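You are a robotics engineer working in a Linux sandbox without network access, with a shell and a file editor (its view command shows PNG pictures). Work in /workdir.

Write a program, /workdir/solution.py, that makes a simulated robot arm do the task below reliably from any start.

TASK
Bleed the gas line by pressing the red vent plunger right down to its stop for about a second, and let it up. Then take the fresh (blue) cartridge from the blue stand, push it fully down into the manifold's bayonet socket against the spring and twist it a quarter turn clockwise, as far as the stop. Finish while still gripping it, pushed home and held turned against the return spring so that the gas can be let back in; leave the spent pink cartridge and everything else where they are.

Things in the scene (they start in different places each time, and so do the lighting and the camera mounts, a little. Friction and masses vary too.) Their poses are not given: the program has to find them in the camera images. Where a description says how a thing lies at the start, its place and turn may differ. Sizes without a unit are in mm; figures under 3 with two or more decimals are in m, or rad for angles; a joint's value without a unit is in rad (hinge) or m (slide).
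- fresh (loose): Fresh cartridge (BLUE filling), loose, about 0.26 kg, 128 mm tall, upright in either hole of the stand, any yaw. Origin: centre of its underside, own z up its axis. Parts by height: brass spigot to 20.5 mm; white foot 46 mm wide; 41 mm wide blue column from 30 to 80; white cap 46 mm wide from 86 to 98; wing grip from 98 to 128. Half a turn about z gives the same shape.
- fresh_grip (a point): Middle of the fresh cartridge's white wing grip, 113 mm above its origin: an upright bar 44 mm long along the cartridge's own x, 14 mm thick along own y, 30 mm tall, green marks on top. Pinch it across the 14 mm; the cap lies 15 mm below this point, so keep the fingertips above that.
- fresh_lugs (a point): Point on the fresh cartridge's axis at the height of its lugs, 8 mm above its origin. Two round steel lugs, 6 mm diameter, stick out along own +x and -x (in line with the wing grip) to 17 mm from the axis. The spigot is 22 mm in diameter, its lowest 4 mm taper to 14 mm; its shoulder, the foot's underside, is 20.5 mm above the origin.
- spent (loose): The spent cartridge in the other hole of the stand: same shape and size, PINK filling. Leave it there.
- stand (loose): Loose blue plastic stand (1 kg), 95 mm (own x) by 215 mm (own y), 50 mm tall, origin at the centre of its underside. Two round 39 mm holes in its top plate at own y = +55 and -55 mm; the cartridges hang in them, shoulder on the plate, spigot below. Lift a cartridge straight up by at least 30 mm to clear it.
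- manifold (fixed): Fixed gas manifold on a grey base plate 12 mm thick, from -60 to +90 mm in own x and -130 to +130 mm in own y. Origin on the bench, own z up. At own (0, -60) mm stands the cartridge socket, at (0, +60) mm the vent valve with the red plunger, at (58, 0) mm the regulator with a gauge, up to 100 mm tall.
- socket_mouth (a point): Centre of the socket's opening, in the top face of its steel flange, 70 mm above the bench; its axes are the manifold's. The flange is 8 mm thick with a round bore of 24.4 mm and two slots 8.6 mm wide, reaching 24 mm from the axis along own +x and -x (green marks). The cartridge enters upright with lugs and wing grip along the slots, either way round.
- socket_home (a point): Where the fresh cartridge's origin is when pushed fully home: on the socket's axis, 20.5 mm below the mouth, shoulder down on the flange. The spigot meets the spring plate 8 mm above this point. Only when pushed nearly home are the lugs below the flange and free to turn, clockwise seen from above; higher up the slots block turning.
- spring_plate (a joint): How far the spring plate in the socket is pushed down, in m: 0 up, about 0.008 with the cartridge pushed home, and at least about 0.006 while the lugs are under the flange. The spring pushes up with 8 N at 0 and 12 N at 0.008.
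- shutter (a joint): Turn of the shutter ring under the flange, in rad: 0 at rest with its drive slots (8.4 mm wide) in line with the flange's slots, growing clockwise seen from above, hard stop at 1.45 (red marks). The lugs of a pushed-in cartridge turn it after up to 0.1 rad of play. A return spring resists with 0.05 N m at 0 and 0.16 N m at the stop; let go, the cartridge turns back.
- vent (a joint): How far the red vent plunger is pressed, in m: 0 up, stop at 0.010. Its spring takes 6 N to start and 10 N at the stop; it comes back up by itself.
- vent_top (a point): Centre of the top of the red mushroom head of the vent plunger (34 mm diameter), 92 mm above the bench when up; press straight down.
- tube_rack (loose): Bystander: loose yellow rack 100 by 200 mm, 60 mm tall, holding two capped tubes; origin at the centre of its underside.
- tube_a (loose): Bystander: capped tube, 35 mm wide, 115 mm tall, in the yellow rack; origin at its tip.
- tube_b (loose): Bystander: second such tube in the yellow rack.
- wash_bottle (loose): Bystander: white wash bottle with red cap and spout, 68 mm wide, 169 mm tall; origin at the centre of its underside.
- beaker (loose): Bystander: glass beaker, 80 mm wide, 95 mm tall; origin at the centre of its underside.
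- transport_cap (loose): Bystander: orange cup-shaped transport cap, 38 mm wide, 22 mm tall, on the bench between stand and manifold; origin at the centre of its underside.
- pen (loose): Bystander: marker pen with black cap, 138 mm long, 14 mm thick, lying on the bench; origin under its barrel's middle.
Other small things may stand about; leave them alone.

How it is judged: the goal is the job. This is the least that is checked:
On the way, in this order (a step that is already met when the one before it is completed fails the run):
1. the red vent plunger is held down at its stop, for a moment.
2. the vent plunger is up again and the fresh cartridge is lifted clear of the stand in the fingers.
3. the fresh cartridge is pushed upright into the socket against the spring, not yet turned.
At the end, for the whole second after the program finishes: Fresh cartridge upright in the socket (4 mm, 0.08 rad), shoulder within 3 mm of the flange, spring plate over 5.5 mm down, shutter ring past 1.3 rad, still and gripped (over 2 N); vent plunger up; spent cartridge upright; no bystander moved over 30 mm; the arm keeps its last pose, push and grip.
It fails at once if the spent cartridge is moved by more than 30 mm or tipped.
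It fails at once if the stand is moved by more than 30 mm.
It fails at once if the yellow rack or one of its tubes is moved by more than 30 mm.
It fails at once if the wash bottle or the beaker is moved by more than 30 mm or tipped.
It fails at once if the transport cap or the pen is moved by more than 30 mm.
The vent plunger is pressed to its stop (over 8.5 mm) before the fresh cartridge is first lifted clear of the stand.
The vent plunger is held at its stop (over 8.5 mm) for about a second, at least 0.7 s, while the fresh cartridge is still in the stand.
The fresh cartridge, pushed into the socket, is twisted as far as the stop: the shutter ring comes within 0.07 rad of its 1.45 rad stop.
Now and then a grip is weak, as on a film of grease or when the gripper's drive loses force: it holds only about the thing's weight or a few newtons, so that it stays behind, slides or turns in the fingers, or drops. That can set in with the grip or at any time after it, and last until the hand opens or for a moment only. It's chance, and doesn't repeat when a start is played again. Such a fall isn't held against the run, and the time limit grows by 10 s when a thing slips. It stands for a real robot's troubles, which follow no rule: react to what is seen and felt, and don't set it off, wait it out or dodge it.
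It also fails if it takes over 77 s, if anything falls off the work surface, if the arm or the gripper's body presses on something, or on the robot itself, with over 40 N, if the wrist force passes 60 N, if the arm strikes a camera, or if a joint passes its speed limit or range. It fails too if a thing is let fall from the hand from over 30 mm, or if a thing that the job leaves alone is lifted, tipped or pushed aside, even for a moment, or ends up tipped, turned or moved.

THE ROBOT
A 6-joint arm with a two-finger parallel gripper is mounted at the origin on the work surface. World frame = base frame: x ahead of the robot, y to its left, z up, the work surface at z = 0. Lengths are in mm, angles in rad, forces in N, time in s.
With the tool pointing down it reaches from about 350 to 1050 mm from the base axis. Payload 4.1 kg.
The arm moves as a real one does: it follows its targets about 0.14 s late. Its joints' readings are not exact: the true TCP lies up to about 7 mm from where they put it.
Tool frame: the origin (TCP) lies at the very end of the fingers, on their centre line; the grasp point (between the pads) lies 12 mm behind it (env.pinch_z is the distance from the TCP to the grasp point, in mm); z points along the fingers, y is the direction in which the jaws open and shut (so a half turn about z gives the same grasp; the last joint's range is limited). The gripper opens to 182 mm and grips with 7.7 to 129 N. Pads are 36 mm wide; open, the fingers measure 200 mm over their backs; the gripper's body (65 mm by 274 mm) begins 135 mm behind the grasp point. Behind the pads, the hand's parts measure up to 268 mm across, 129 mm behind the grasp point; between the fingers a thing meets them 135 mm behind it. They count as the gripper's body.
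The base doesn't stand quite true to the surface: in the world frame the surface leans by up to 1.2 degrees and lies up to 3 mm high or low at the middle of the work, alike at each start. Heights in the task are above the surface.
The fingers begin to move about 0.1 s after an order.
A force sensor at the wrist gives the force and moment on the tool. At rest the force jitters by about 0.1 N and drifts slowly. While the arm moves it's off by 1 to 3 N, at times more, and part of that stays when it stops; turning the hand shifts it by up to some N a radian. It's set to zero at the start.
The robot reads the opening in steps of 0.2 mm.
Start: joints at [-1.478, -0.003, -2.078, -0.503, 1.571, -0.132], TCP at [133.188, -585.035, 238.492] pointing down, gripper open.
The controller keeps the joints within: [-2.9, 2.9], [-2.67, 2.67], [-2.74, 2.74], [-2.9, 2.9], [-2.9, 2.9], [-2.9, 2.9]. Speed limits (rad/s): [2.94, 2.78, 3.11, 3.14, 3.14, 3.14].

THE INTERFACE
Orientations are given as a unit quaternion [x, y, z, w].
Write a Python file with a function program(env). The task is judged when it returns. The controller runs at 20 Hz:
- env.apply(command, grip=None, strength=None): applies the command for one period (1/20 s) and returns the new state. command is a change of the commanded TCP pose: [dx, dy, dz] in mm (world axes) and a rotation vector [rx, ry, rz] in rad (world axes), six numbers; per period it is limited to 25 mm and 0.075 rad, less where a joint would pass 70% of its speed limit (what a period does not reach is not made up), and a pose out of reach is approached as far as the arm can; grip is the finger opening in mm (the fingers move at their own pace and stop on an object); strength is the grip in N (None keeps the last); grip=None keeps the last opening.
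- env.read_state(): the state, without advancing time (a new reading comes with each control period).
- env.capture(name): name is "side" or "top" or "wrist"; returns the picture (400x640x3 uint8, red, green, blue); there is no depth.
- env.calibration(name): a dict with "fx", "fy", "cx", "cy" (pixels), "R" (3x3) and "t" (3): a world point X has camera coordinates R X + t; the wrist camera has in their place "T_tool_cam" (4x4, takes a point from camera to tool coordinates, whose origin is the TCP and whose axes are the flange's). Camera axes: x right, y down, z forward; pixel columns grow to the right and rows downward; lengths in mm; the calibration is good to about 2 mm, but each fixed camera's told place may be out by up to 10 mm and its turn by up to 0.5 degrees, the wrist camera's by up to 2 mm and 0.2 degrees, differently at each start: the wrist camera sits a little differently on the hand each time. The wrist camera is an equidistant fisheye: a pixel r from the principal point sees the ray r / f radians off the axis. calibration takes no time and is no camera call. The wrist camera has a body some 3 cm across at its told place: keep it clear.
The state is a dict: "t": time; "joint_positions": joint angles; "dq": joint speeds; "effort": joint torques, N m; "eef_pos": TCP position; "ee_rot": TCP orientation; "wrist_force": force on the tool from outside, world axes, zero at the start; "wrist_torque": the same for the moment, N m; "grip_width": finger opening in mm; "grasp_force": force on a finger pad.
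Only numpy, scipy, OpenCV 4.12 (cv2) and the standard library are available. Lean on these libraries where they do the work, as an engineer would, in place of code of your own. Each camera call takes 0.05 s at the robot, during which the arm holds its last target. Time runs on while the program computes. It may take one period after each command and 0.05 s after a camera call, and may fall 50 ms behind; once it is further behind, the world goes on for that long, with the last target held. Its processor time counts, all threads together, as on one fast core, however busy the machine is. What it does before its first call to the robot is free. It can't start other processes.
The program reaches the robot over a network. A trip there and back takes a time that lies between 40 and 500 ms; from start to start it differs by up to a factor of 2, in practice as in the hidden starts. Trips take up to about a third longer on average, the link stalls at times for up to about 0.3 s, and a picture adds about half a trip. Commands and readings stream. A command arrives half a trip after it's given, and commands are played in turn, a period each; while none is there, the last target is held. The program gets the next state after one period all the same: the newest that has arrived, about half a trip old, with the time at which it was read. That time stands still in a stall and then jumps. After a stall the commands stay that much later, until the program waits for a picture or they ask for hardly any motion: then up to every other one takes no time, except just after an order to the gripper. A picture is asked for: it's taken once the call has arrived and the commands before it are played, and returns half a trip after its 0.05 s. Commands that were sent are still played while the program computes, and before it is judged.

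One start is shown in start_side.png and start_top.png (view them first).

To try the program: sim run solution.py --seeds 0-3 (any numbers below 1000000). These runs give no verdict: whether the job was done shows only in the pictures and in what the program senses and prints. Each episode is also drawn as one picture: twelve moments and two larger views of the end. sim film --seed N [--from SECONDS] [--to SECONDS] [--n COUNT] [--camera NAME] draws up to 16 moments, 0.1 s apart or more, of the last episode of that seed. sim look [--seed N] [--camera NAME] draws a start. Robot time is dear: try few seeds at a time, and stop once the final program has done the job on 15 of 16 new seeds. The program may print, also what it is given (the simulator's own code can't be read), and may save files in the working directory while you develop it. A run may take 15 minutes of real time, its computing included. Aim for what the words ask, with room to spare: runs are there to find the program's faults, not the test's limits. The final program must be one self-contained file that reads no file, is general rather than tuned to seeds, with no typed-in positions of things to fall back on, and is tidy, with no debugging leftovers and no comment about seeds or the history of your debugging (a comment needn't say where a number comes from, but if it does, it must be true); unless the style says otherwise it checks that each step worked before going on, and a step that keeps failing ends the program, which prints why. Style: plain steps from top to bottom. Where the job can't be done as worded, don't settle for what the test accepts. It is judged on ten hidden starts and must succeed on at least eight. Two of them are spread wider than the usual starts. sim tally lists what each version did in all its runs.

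View /workdir/start_side.png

View /workdir/start_top.png

```bash
cd /workdir; ls -la; sim --help; sim run --help; sim look --help; sim film --help; nproc; python3 -c "import cv2,scipy,numpy;print(cv2.__version__,scipy.__version__,numpy.__version__)"
```

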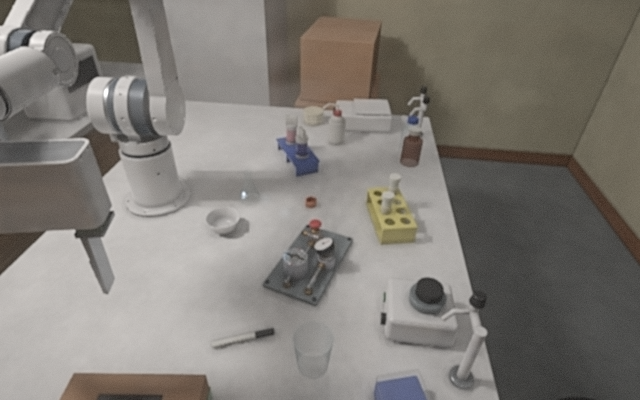

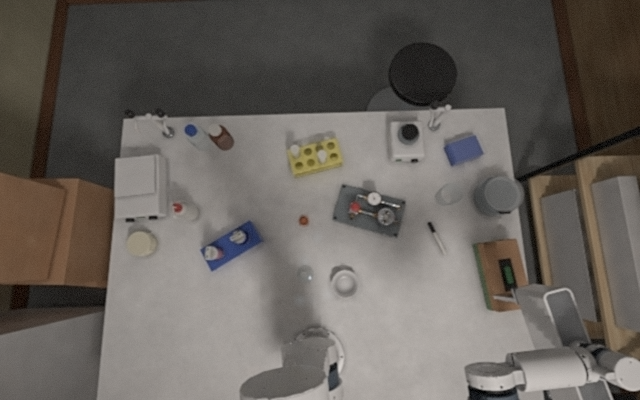

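```text
total 668
drwxr-xr-x  3 agent agent   4096 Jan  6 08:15 .
drwxr-xr-x 23 root  root    4096 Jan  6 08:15 ..
drwxr-xr-x  2 agent agent   4096 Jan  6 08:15 pics
-rw-r--r--  1 agent agent 334088 Jan  1  1970 start_side.png
-rw-r--r--  1 agent agent 333631 Jan  1  1970 start_top.png
usage: sim [-h] {run,look,film,tally} ...

positional arguments:
  {run,look,film,tally}

options:
  -h, --help            show this help message and exit
usage: sim run [-h] [--seeds SEEDS] [--film] program

positional arguments:
  program

options:
  -h, --help     show this help message and exit
  --seeds SEEDS
  --film
usage: sim look [-h] [--seed SEED] [--camera CAMERA]

options:
  -h, --help       show this help message and exit
  --seed SEED
  --camera CAMERA
usage: sim film [-h] [--seed SEED] [--from START] [--to STOP] [--n N]
                [--camera CAMERA]

options:
  -h, --help       show this help message and exit
  --seed SEED
  --from START
  --to STOP
  --n N
  --camera CAMERA
4
4.12.0 1.16.1 2.3.5
```

```bash
cd /workdir; for s in 0 1 2 3 4 5 6 7; do sim look --seed $s; done; sim look --seed 0 --camera wrist; ls -la pics; sim tally
```

```text
picture: /workdir/pics/look_1.png
picture: /workdir/pics/look_2.png
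picture: /workdir/pics/look_3.png
picture: /workdir/pics/look_4.png
picture: /workdir/pics/look_5.png
picture: /workdir/pics/look_6.png
picture: /workdir/pics/look_7.png
picture: /workdir/pics/look_8.png
picture: /workdir/pics/look_9.png
total 2984
drwxr-xr-x 2 agent agent   4096 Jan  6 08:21 .
drwxr-xr-x 3 agent agent   4096 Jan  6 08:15 ..
-rw-r--r-- 1 agent agent 340702 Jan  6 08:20 look_1.png
-rw-r--r-- 1 agent agent 335656 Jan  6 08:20 look_2.png
-rw-r--r-- 1 agent agent 338504 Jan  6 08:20 look_3.png
-rw-r--r-- 1 agent agent 332311 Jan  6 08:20 look_4.png
-rw-r--r-- 1 agent agent 341330 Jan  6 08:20 look_5.png
-rw-r--r-- 1 agent agent 336743 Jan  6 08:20 look_6.png
-rw-r--r-- 1 agent agent 340365 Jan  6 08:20 look_7.png
-rw-r--r-- 1 agent agent 335769 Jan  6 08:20 look_8.png
-rw-r--r-- 1 agent agent 324225 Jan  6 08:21 look_9.png
no runs yet
```

```bash
cd /workdir; python3 -c "
import cv2,numpy as np
im=[cv2.imread(f'pics/look_{i}.png') for i in range(1,10)]
print([i.shape for i in im])
cv2.imwrite('m.png',np.vstack([np.hstack(im[i:i+3]) for i in (0,3,6)]))"
```

View /workdir/m.png

```text
[(400, 640, 3), (400, 640, 3), (400, 640, 3), (400, 640, 3), (400, 640, 3), (400, 640, 3), (400, 640, 3), (400, 640, 3), (400, 640, 3)]
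```

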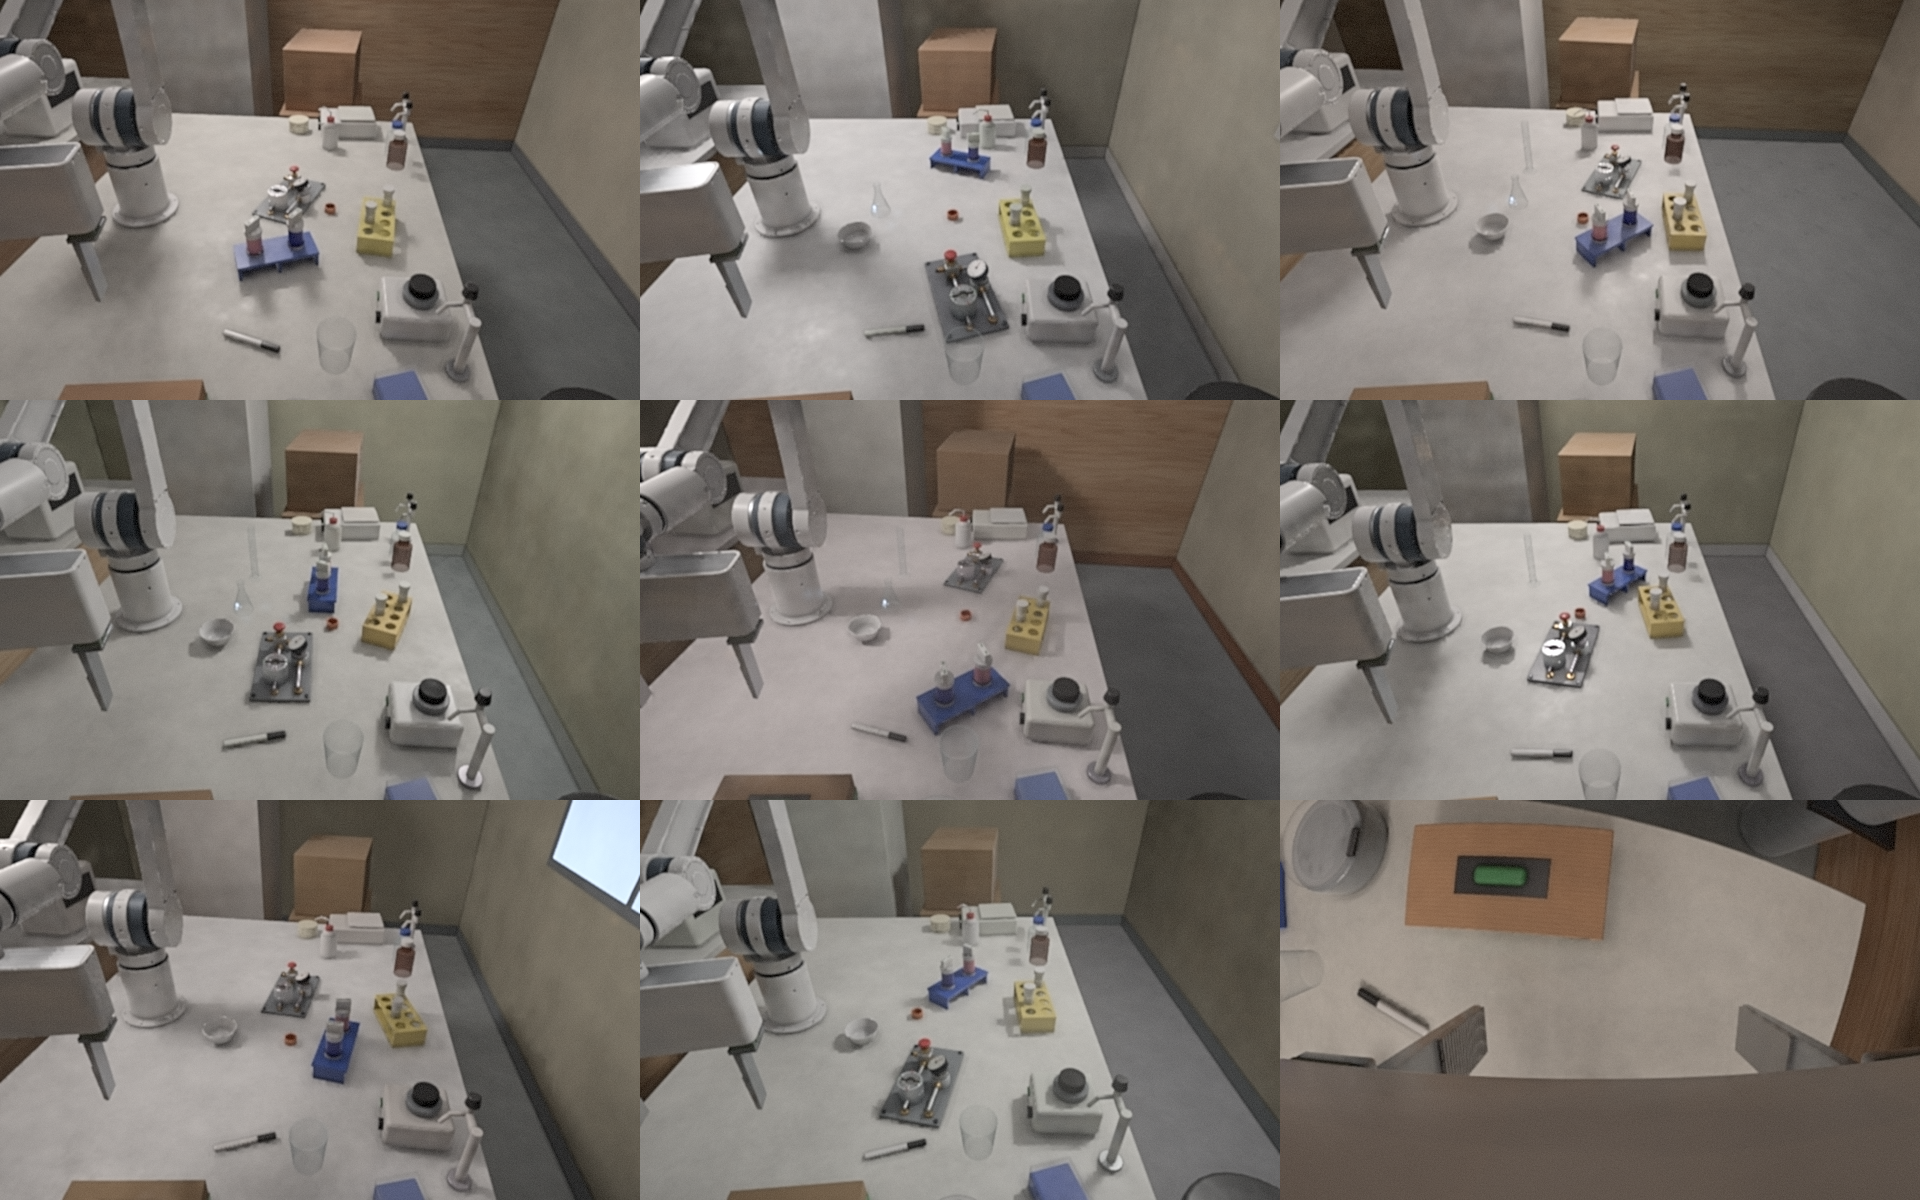

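```bash
cd /workdir; mkdir -p data; cat > probe.py <<'E'
import numpy as np, pickle, time, os
def program(env):
    s=env.read_state(); print(s)
    d={'state':s}
    for n in ('top','side','wrist'):
        d[n]=env.capture(n); d['cal_'+n]=env.calibration(n); print(n,d['cal_'+n], env.read_state()['t'])
    print(env.pinch_z,[a for a in dir(env) if not a.startswith('_')])
    pickle.dump(d,open('data/probe_%d.pkl'%(time.time()*1000),'wb'))
E
time sim run probe.py --seeds 0-3; ls data
```

```text
seed 0: ran (1.92 s)
  peaks (forces smoothed over 0.04 s; joint_speed as a share of its limit): {'wrist_N': 0.03, 'joint_speed': 0.0}
  printed:
    {'t': 0.0, 'joint_positions': array([-1.47850331, -0.00296203, -2.07834105, -0.50315903,  1.57079766,
           -0.13151963]), 'dq': array([ 0.00133304, -0.00068276, -0.00244334, -0.0008837 , -0.00189523,
            0.00010596]), 'effort': array([-1.57082121e-01, -3.94809984e+01,  2.86328732e+01, -6.52452586e+00,
           -2.42773449e-03,  2.63697372e-02]), 'eef_pos': array([ 133.14159614, -584.56308604,  237.77382204]), 'ee_rot': array([ 7.81648308e-01, -6.23719020e-01, -4.92891978e-04, -5.13574930e-04]), 'wrist_force': array([0., 0., 0.]), 'wrist_torque': array([-3.49251385e-05, -4.91407856e-04,  2.97257723e-04]), 'grasp_force': 0.0, 'grip_width': 182.208}
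    top {'fx': 319.53860034350595, 'fy': 319.53860034350595, 'cx': 318.0398655226138, 'cy': 199.32796090368322, 'R': array([[-0.01013808, -0.99992712, -0.00655517],
           [-0.98477119,  0.01112182, -0.17349929],
           [ 0.17355955,  0.00469639, -0.98481218]]), 't': array([ -45.92314626,  569.8554965 , 1150.33458082])} 0.15
    side {'fx': 391.6433075223743, 'fy': 391.6433075223743, 'cx': 318.339543684615, 'cy': 198.99985069037533, 'R': array([[ 0.99743571,  0.07091714,  0.00963132],
           [ 0.0472069 , -0.550783  , -0.83331242],
           [-0.05379136,  0.83163023, -0.55271842]]), 't': array([-553.39815481,   34.08173798, 1267.31731307])} 0.3833
    wrist {'fx': 362.9341727162116, 'fy': 362.9341727162116, 'cx': 316.74817150491305, 'cy': 196.76049132136112, 'T_tool_cam': array([[ 1.25874650e-03, -9.80151877e-01, -1.98244078e-01,
             7.18055548e+01],
           [ 9.99999097e-01,  1.14026312e-03,  7.11821134e-04,
            -1.08156547e+01],
           [-4.71642410e-04, -1.98244795e-01,  9.80152426e-01,
            -2.44059256e+02],
           [ 0.00000000e+00,  0.00000000e+00,  0.00000000e+00,
             1.00000000e+00]])} 0.5833
    11.5 ['Unreachable', 'apply', 'calibration', 'capture', 'pinch_z', 'read_state']
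seed 1: ran (1.91 s)
  peaks (forces smoothed over 0.04 s; joint_speed as a share of its limit): {'wrist_N': 0.03, 'joint_speed': 0.0}
  printed:
    {'t': 0.0, 'joint_positions': array([-1.47849414, -0.00295362, -2.07835384, -0.50316816,  1.57080025,
           -0.13149536]), 'dq': array([-3.41946243e-04,  4.97989260e-04, -2.08609631e-03,  2.35797680e-05,
            2.76574084e-03,  2.21941543e-03]), 'effort': array([ -0.14271349, -39.56788546,  28.66566743,  -6.51468581,
             0.07079161,   0.06156895]), 'eef_pos': array([ 133.1473665 , -584.55739211,  237.7632334 ]), 'ee_rot': array([ 7.81643597e-01, -6.23724916e-01, -4.96149587e-04, -5.18815203e-04]), 'wrist_force': array([0., 0., 0.]), 'wrist_torque': array([0.0056957 , 0.00379691, 0.0021462 ]), 'grasp_force': 0.0, 'grip_width': 182.208}
    top {'fx': 319.53860034350595, 'fy': 319.53860034350595, 'cx': 318.0398655226138, 'cy': 199.32796090368322, 'R': array([[-0.01968965, -0.99969321, -0.01502662],
           [-0.98304668,  0.02209775, -0.18201897],
           [ 0.18229518,  0.01118798, -0.98318019]]), 't': array([ -20.2671285 ,  561.21192313, 1167.11053677])} 0.1417
    side {'fx': 391.6433075223743, 'fy': 391.6433075223743, 'cx': 318.339543684615, 'cy': 198.99985069037533, 'R': array([[ 0.99856128,  0.04953909, -0.0205241 ],
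           [ 0.01113372, -0.56595621, -0.82436012],
           [-0.0524538 ,  0.82294559, -0.56569351]]), 't': array([-553.24310902,   54.89343006, 1264.48550069])} 0.35
    wrist {'fx': 362.9341727162116, 'fy': 362.9341727162116, 'cx': 316.74817150491305, 'cy': 196.76049132136112, 'T_tool_cam': array([[ 1.25874650e-03, -9.80151877e-01, -1.98244078e-01,
             7.18054936e+01],
           [ 9.99999097e-01,  1.14026312e-03,  7.11821134e-04,
            -1.08150652e+01],
           [-4.71642410e-04, -1.98244795e-01,  9.80152426e-01,
            -2.44059276e+02],
           [ 0.00000000e+00,  0.00000000e+00,  0.00000000e+00,
             1.00000000e+00]])} 0.55
    11.5 ['Unreachable', 'apply', 'calibration', 'capture', 'pinch_z', 'read_state']
seed 2: ran (1.87 s)
  peaks (forces smoothed over 0.04 s; joint_speed as a share of its limit): {'wrist_N': 0.03, 'joint_speed': 0.0}
  printed:
    {'t': 0.0, 'joint_positions': array([-1.47848179, -0.00295331, -2.07834794, -0.50315988,  1.57079027,
           -0.131488  ]), 'dq': array([-0.000644  , -0.00101429,  0.00152258,  0.00099831,  0.00159209,
           -0.00167507]), 'effort': array([-1.56844090e-01, -3.96262919e+01,  2.86302838e+01, -6.52584677e+00,
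            3.58455583e-03, -4.78631686e-02]), 'eef_pos': array([ 133.15148977, -584.55647944,  237.7647218 ]), 'ee_rot': array([ 7.81645155e-01, -6.23722963e-01, -5.00684443e-04, -5.16320579e-04]), 'wrist_force': array([0., 0., 0.]), 'wrist_torque': array([-8.74354031e-05,  8.27460261e-04,  6.23982365e-04]), 'grasp_force': 0.0, 'grip_width': 182.208}
    top {'fx': 319.53860034350595, 'fy': 319.53860034350595, 'cx': 318.0398655226138, 'cy': 199.32796090368322, 'R': array([[ 0.0136672 , -0.99973375,  0.01859132],
           [-0.98368321, -0.01677884, -0.17912512],
           [ 0.17938937, -0.01583983, -0.98365063]]), 't': array([ -58.99025645,  572.72449375, 1174.80177017])} 0.225
    side {'fx': 391.6433075223743, 'fy': 391.6433075223743, 'cx': 318.339543684615, 'cy': 198.99985069037533, 'R': array([[ 0.99799032,  0.06052073,  0.01877659],
           [ 0.05064949, -0.58381547, -0.81030496],
           [-0.03807819,  0.80962753, -0.58570753]]), 't': array([-569.64900794,   24.39748098, 1265.5587084 ])} 0.3667
    wrist {'fx': 362.9341727162116, 'fy': 362.9341727162116, 'cx': 316.74817150491305, 'cy': 196.76049132136112, 'T_tool_cam': array([[ 1.25874650e-03, -9.80151877e-01, -1.98244078e-01,
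             7.18059538e+01],
           [ 9.99999097e-01,  1.14026312e-03,  7.11821134e-04,
            -1.08161166e+01],
           [-4.71642410e-04, -1.98244795e-01,  9.80152426e-01,
            -2.44058500e+02],
           [ 0.00000000e+00,  0.00000000e+00,  0.00000000e+00,
             1.00000000e+00]])} 0.5333
    11.5 ['Unreachable', 'apply', 'calibration', 'capture', 'pinch_z', 'read_state']
seed 3: ran (1.79 s)
  peaks (forces smoothed over 0.04 s; joint_speed as a share of its limit): {'wrist_N': 0.03, 'joint_speed': 0.0}
  printed:
    {'t': 0.0, 'joint_positions': array([-1.47849069, -0.00295496, -2.0783571 , -0.50316092,  1.5708126 ,
           -0.1315002 ]), 'dq': array([-0.00104289,  0.00128122,  0.00024736,  0.00148047, -0.00035408,
           -0.00110626]), 'effort': array([-2.12301156e-01, -3.97244205e+01,  2.86153564e+01, -6.45151003e+00,
            3.48517435e-02, -9.63614826e-03]), 'eef_pos': array([ 133.15290477, -584.55270039,  237.76047639]), 'ee_rot': array([ 7.81646176e-01, -6.23721680e-01, -4.94873360e-04, -5.26396218e-04]), 'wrist_force': array([0., 0., 0.]), 'wrist_torque': array([-0.00448391,  0.0007023 ,  0.00341819]), 'grasp_force': 0.0, 'grip_width': 182.208}
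    top {'fx': 319.53860034350595, 'fy': 319.53860034350595, 'cx': 318.0398655226138, 'cy': 199.32796090368322, 'R': array([[ 0.02337391, -0.99964846, -0.01251437],
           [-0.98876231, -0.02126689, -0.14797573],
           [ 0.14765757,  0.0158325 , -0.98891181]]), 't': array([ -40.08508565,  547.22414098, 1192.00534748])} 0.125
    side {'fx': 391.6433075223743, 'fy': 391.6433075223743, 'cx': 318.339543684615, 'cy': 198.99985069037533, 'R': array([[ 0.99790613,  0.06327374,  0.01340843],
           [ 0.04673333, -0.56205048, -0.8257816 ],
           [-0.04471407,  0.82467915, -0.56383061]]), 't': array([-545.35189625,   36.38588357, 1240.73927459])} 0.2833
    wrist {'fx': 362.9341727162116, 'fy': 362.9341727162116, 'cx': 316.74817150491305, 'cy': 196.76049132136112, 'T_tool_cam': array([[ 1.25874650e-03, -9.80151877e-01, -1.98244078e-01,
             7.18055178e+01],
           [ 9.99999097e-01,  1.14026312e-03,  7.11821134e-04,
            -1.08159027e+01],
           [-4.71642410e-04, -1.98244795e-01,  9.80152426e-01,
            -2.44059378e+02],
           [ 0.00000000e+00,  0.00000000e+00,  0.00000000e+00,
             1.00000000e+00]])} 0.4583
    11.5 ['Unreachable', 'apply', 'calibration', 'capture', 'pinch_z', 'read_state']
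4 run
probe_1799223688970.pkl
probe_1799223689119.pkl
probe_1799223689204.pkl
probe_1799223689348.pkl

real	0m11.042s
user	0m0.058s
sys	0m0.016s
```

```bash
cd /workdir; python3 -c "
import cv2,numpy as np,pickle,glob
D=[pickle.load(open(f,'rb')) for f in sorted(glob.glob('data/probe*'))]
im=[cv2.resize(d['top'][100:320,130:490,::-1],None,fx=2.6,fy=2.6,interpolation=cv2.INTER_CUBIC) for d in D]
cv2.imwrite('m.png',np.vstack([np.hstack(im[i:i+2]) for i in (0,2)]))"
```

View /workdir/m.png

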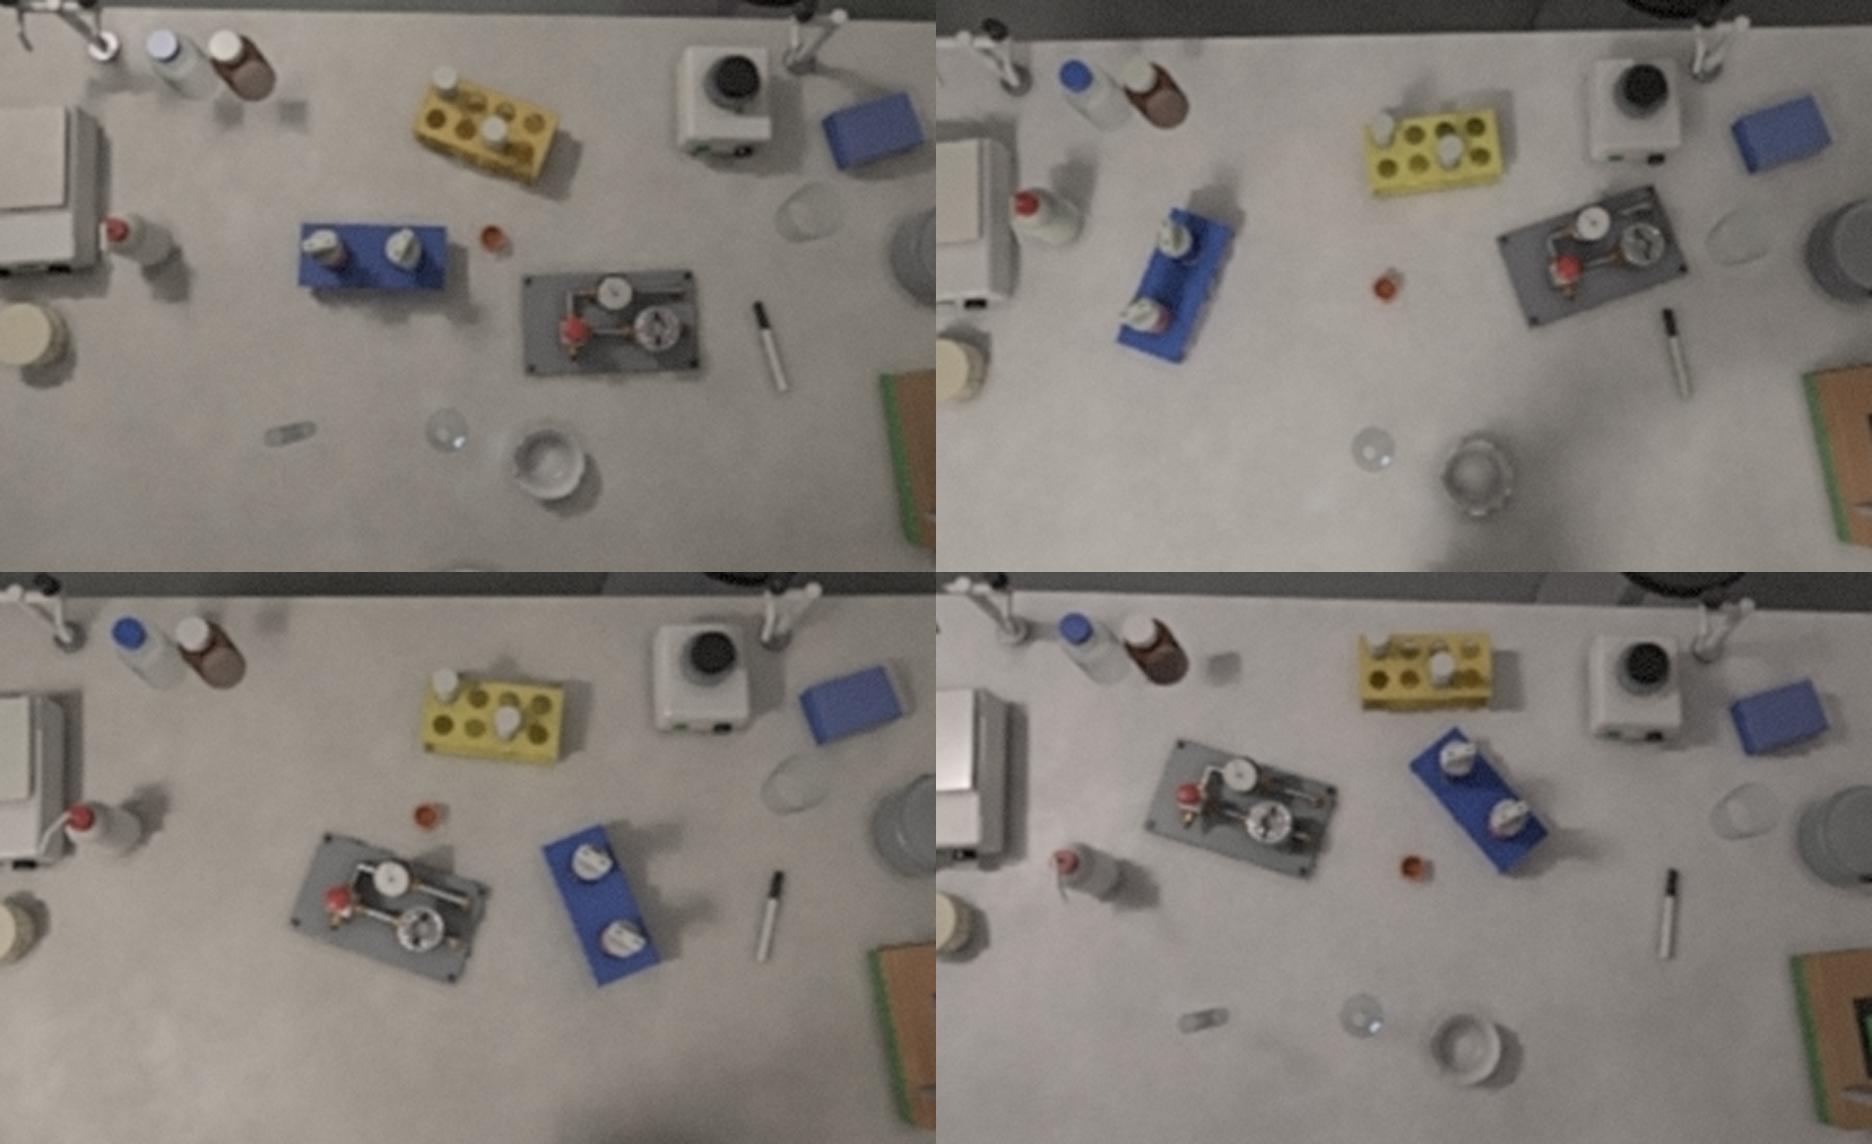

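```bash
cd /workdir; cat > base.py <<'E'
import cv2
import numpy as np
from scipy.spatial.transform import Rotation

def rot2(a):
    return np.array([[np.cos(a), -np.sin(a)], [np.sin(a), np.cos(a)]])

def down(yaw):
    return Rotation.from_euler("z", yaw) * Rotation.from_euler("x", np.pi)

def top_map(img, cal, z, x0=250, x1=1000, y0=-600, y1=600, step=3.0):
    X, Y = np.meshgrid(np.arange(x0, x1, step), np.arange(y0, y1, step))
    P = np.stack([X, Y, np.full_like(X, z)], -1) @ cal["R"].T + cal["t"]
    u = cal["fx"] * P[..., 0] / P[..., 2] + cal["cx"]; v = cal["fy"] * P[..., 1] / P[..., 2] + cal["cy"]
    return cv2.remap(img, u.astype(np.float32), v.astype(np.float32), cv2.INTER_LINEAR).astype(np.float32), np.array([x0, y0]), step

def coarse(img, cal):
    m, o, st = top_map(img, cal, 45)
    r, g, b = m[..., 0], m[..., 1], m[..., 2]
    blue = ((b - r) / (b + r + 10) > 0.2).astype(np.uint8)
    blue = cv2.morphologyEx(blue, cv2.MORPH_CLOSE, np.ones((5, 5), np.uint8))
    best = None
    for c in cv2.findContours(blue, cv2.RETR_EXTERNAL, cv2.CHAIN_APPROX_NONE)[0]:
        (cx, cy), (w, h), a = cv2.minAreaRect(c)
        a = np.radians(a)
        if w > h: w, h, a = h, w, a + np.pi / 2
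        e = abs(w * st - 95) + abs(h * st - 215)
        if best is None or e < best[0]: best = (e, o + st * np.array([cx, cy]), a)
    stand = best
    m, o, st = top_map(img, cal, 92)
    r, g, b = m[..., 0], m[..., 1], m[..., 2]
    red = ((r - g) / (r + g + 10) > 0.2).astype(np.uint8)
    n, lab, stats, cen = cv2.connectedComponentsWithStats(red)
    p, o, st = top_map(img, cal, 12)
    L = np.log(p.mean(-1) + 5)
    ex = np.r_[np.linspace(-60, 90, 12), np.linspace(-60, 90, 12), np.full(20, -60), np.full(20, 90)]
    ey = np.r_[np.full(12, -130), np.full(12, 130), np.linspace(-130, 130, 20), np.linspace(-130, 130, 20)]
    N = np.array([[0, -1]] * 12 + [[0, 1]] * 12 + [[-1, 0]] * 20 + [[1, 0]] * 20)
    E = np.c_[ex, ey - 60]
    out = []
    for i in range(1, n):
        if not 200 < stats[i, 4] * st * st < 2500: continue
        c = o + st * cen[i]
        for a in np.radians(np.arange(0, 360, 2)):
            def s(P):
                q = ((P @ rot2(a).T + c - o) / st).astype(np.float32)
                return cv2.remap(L, q[None, :, 0], q[None, :, 1], cv2.INTER_LINEAR, borderMode=cv2.BORDER_REPLICATE)[0]
            out.append((np.clip(s(E + 8 * N) - s(E - 8 * N), -.3, .3).mean(), c, a))
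    out.sort(key=lambda t: -t[0])
    return stand, out[0]

class Arm:
    def __init__(s, env):
        s.env = env; s.state = env.read_state()
        s.p = s.state["eef_pos"].copy(); s.R = Rotation.from_quat(s.state["ee_rot"])
        s.yaw = np.arctan2(*s.R.as_matrix()[1::-1, 0]); s.log=[]
    def step(s, p, R, **k):
        s.state = s.env.apply(np.r_[p - s.p, (R * s.R.inv()).as_rotvec()], **k)
        s.p, s.R = np.array(p, float), R
        s.log.append((s.p.copy(), s.yaw, s.state))
    def hold(s, t, **k):
        for _ in range(round(t * 20)): s.step(s.p, s.R, **k)
    def move(s, p, yaw, v=400, **k):
        p0, y0 = s.p.copy(), s.yaw; p = np.array(p, float)
        d = np.linalg.norm(p - p0)
        T = max(1.57 * d / v, 1.57 * abs(yaw - y0) / 1.3, np.sqrt(5 * d / 1200), .2); n = int(np.ceil(T * 20))
        for i in range(1, n + 1):
            u = .5 - .5 * np.cos(np.pi * i / n); s.yaw = y0 + u * (yaw - y0)
            s.step(p0 + u * (p - p0), down(s.yaw), **k)
E
cat > t.py <<'E'
from base import *
import pickle,glob
for f in sorted(glob.glob('data/probe*')):
    d=pickle.load(open(f,'rb')); print(coarse(d['top'],d['cal_top']))
E
python3 t.py
cat base.py > probe2.py; cat >> probe2.py <<'E'
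import pickle,time
def program(env):
    arm=Arm(env); D={'shots':[]}
    D['top']=env.capture('top'); D['cal_top']=env.calibration('top'); D['cal']=env.calibration('wrist')
    D['side']=env.capture('side'); D['cal_side']=env.calibration('side')
    (e,sc,sa),(sco,vent,ma)=coarse(D['top'],D['cal_top']); ma=(ma+np.pi)%(2*np.pi)-np.pi
    D['coarse']=(sc,sa,vent,ma)
    def shot(tag):
        arm.hold(.5); im=env.capture('wrist'); D['shots'].append((tag,im,env.read_state(),arm.p.copy(),arm.yaw))
    mid=vent+rot2(ma)@[0,-60]; sock=vent+rot2(ma)@[0,-120]
    arm.move([300,-500,300],-1.0)
    arm.move([*(mid+rot2(ma)@[-40,0]),220],ma,grip=100); shot('m')
    arm.move([*(mid+rot2(ma)@[-60,50]),135],ma); shot('m')
    arm.move([*(mid+rot2(ma)@[-60,-70]),135],ma); shot('m')
    arm.move([*(sock+rot2(ma)@[-40,0]),115],ma,grip=70); shot('m')
    arm.move([*(sock+rot2(ma)@[-40,0]),230],ma,grip=0); shot('m')
    a=(sa+np.pi/2)%np.pi-np.pi/2
    arm.move([*(sc+rot2(a)@[-90,0]),230],a,grip=100); shot('s')
    arm.move([*(sc+rot2(a)@[-50,55]),190],a,grip=60); shot('s')
    arm.move([*(sc+rot2(a)@[0,-55]),190],a); shot('s')
    D['log']=arm.log
    pickle.dump(D,open('data/p2_%d.pkl'%(time.time()*1000),'wb'))
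E
```

```text
((25.0, array([547. , 145.5]), np.float64(3.141592653589793)), (np.float32(0.2749897), array([ 443.06666667, -151.66666667]), np.float64(0.03490658503988659)))
((8.888360977172852, array([533.17528534, 337.85577393]), np.float64(1.2036224457220914)), (np.float32(0.28240955), array([ 538.3, -233.7]), np.float64(0.3141592653589793)))
((15.338554382324219, array([ 463.4981842, -208.1619873]), np.float64(1.9401299649327288)), (np.float32(0.23768935), array([472.36986301, 156.90410959]), np.float64(5.934119456780721)))
((10.850759506225586, array([ 625.03982544, -128.40266418]), np.float64(2.2896263819008333)), (np.float32(0.24154247), array([614.30188679, 288.8490566 ]), np.float64(6.003932626860494)))
```

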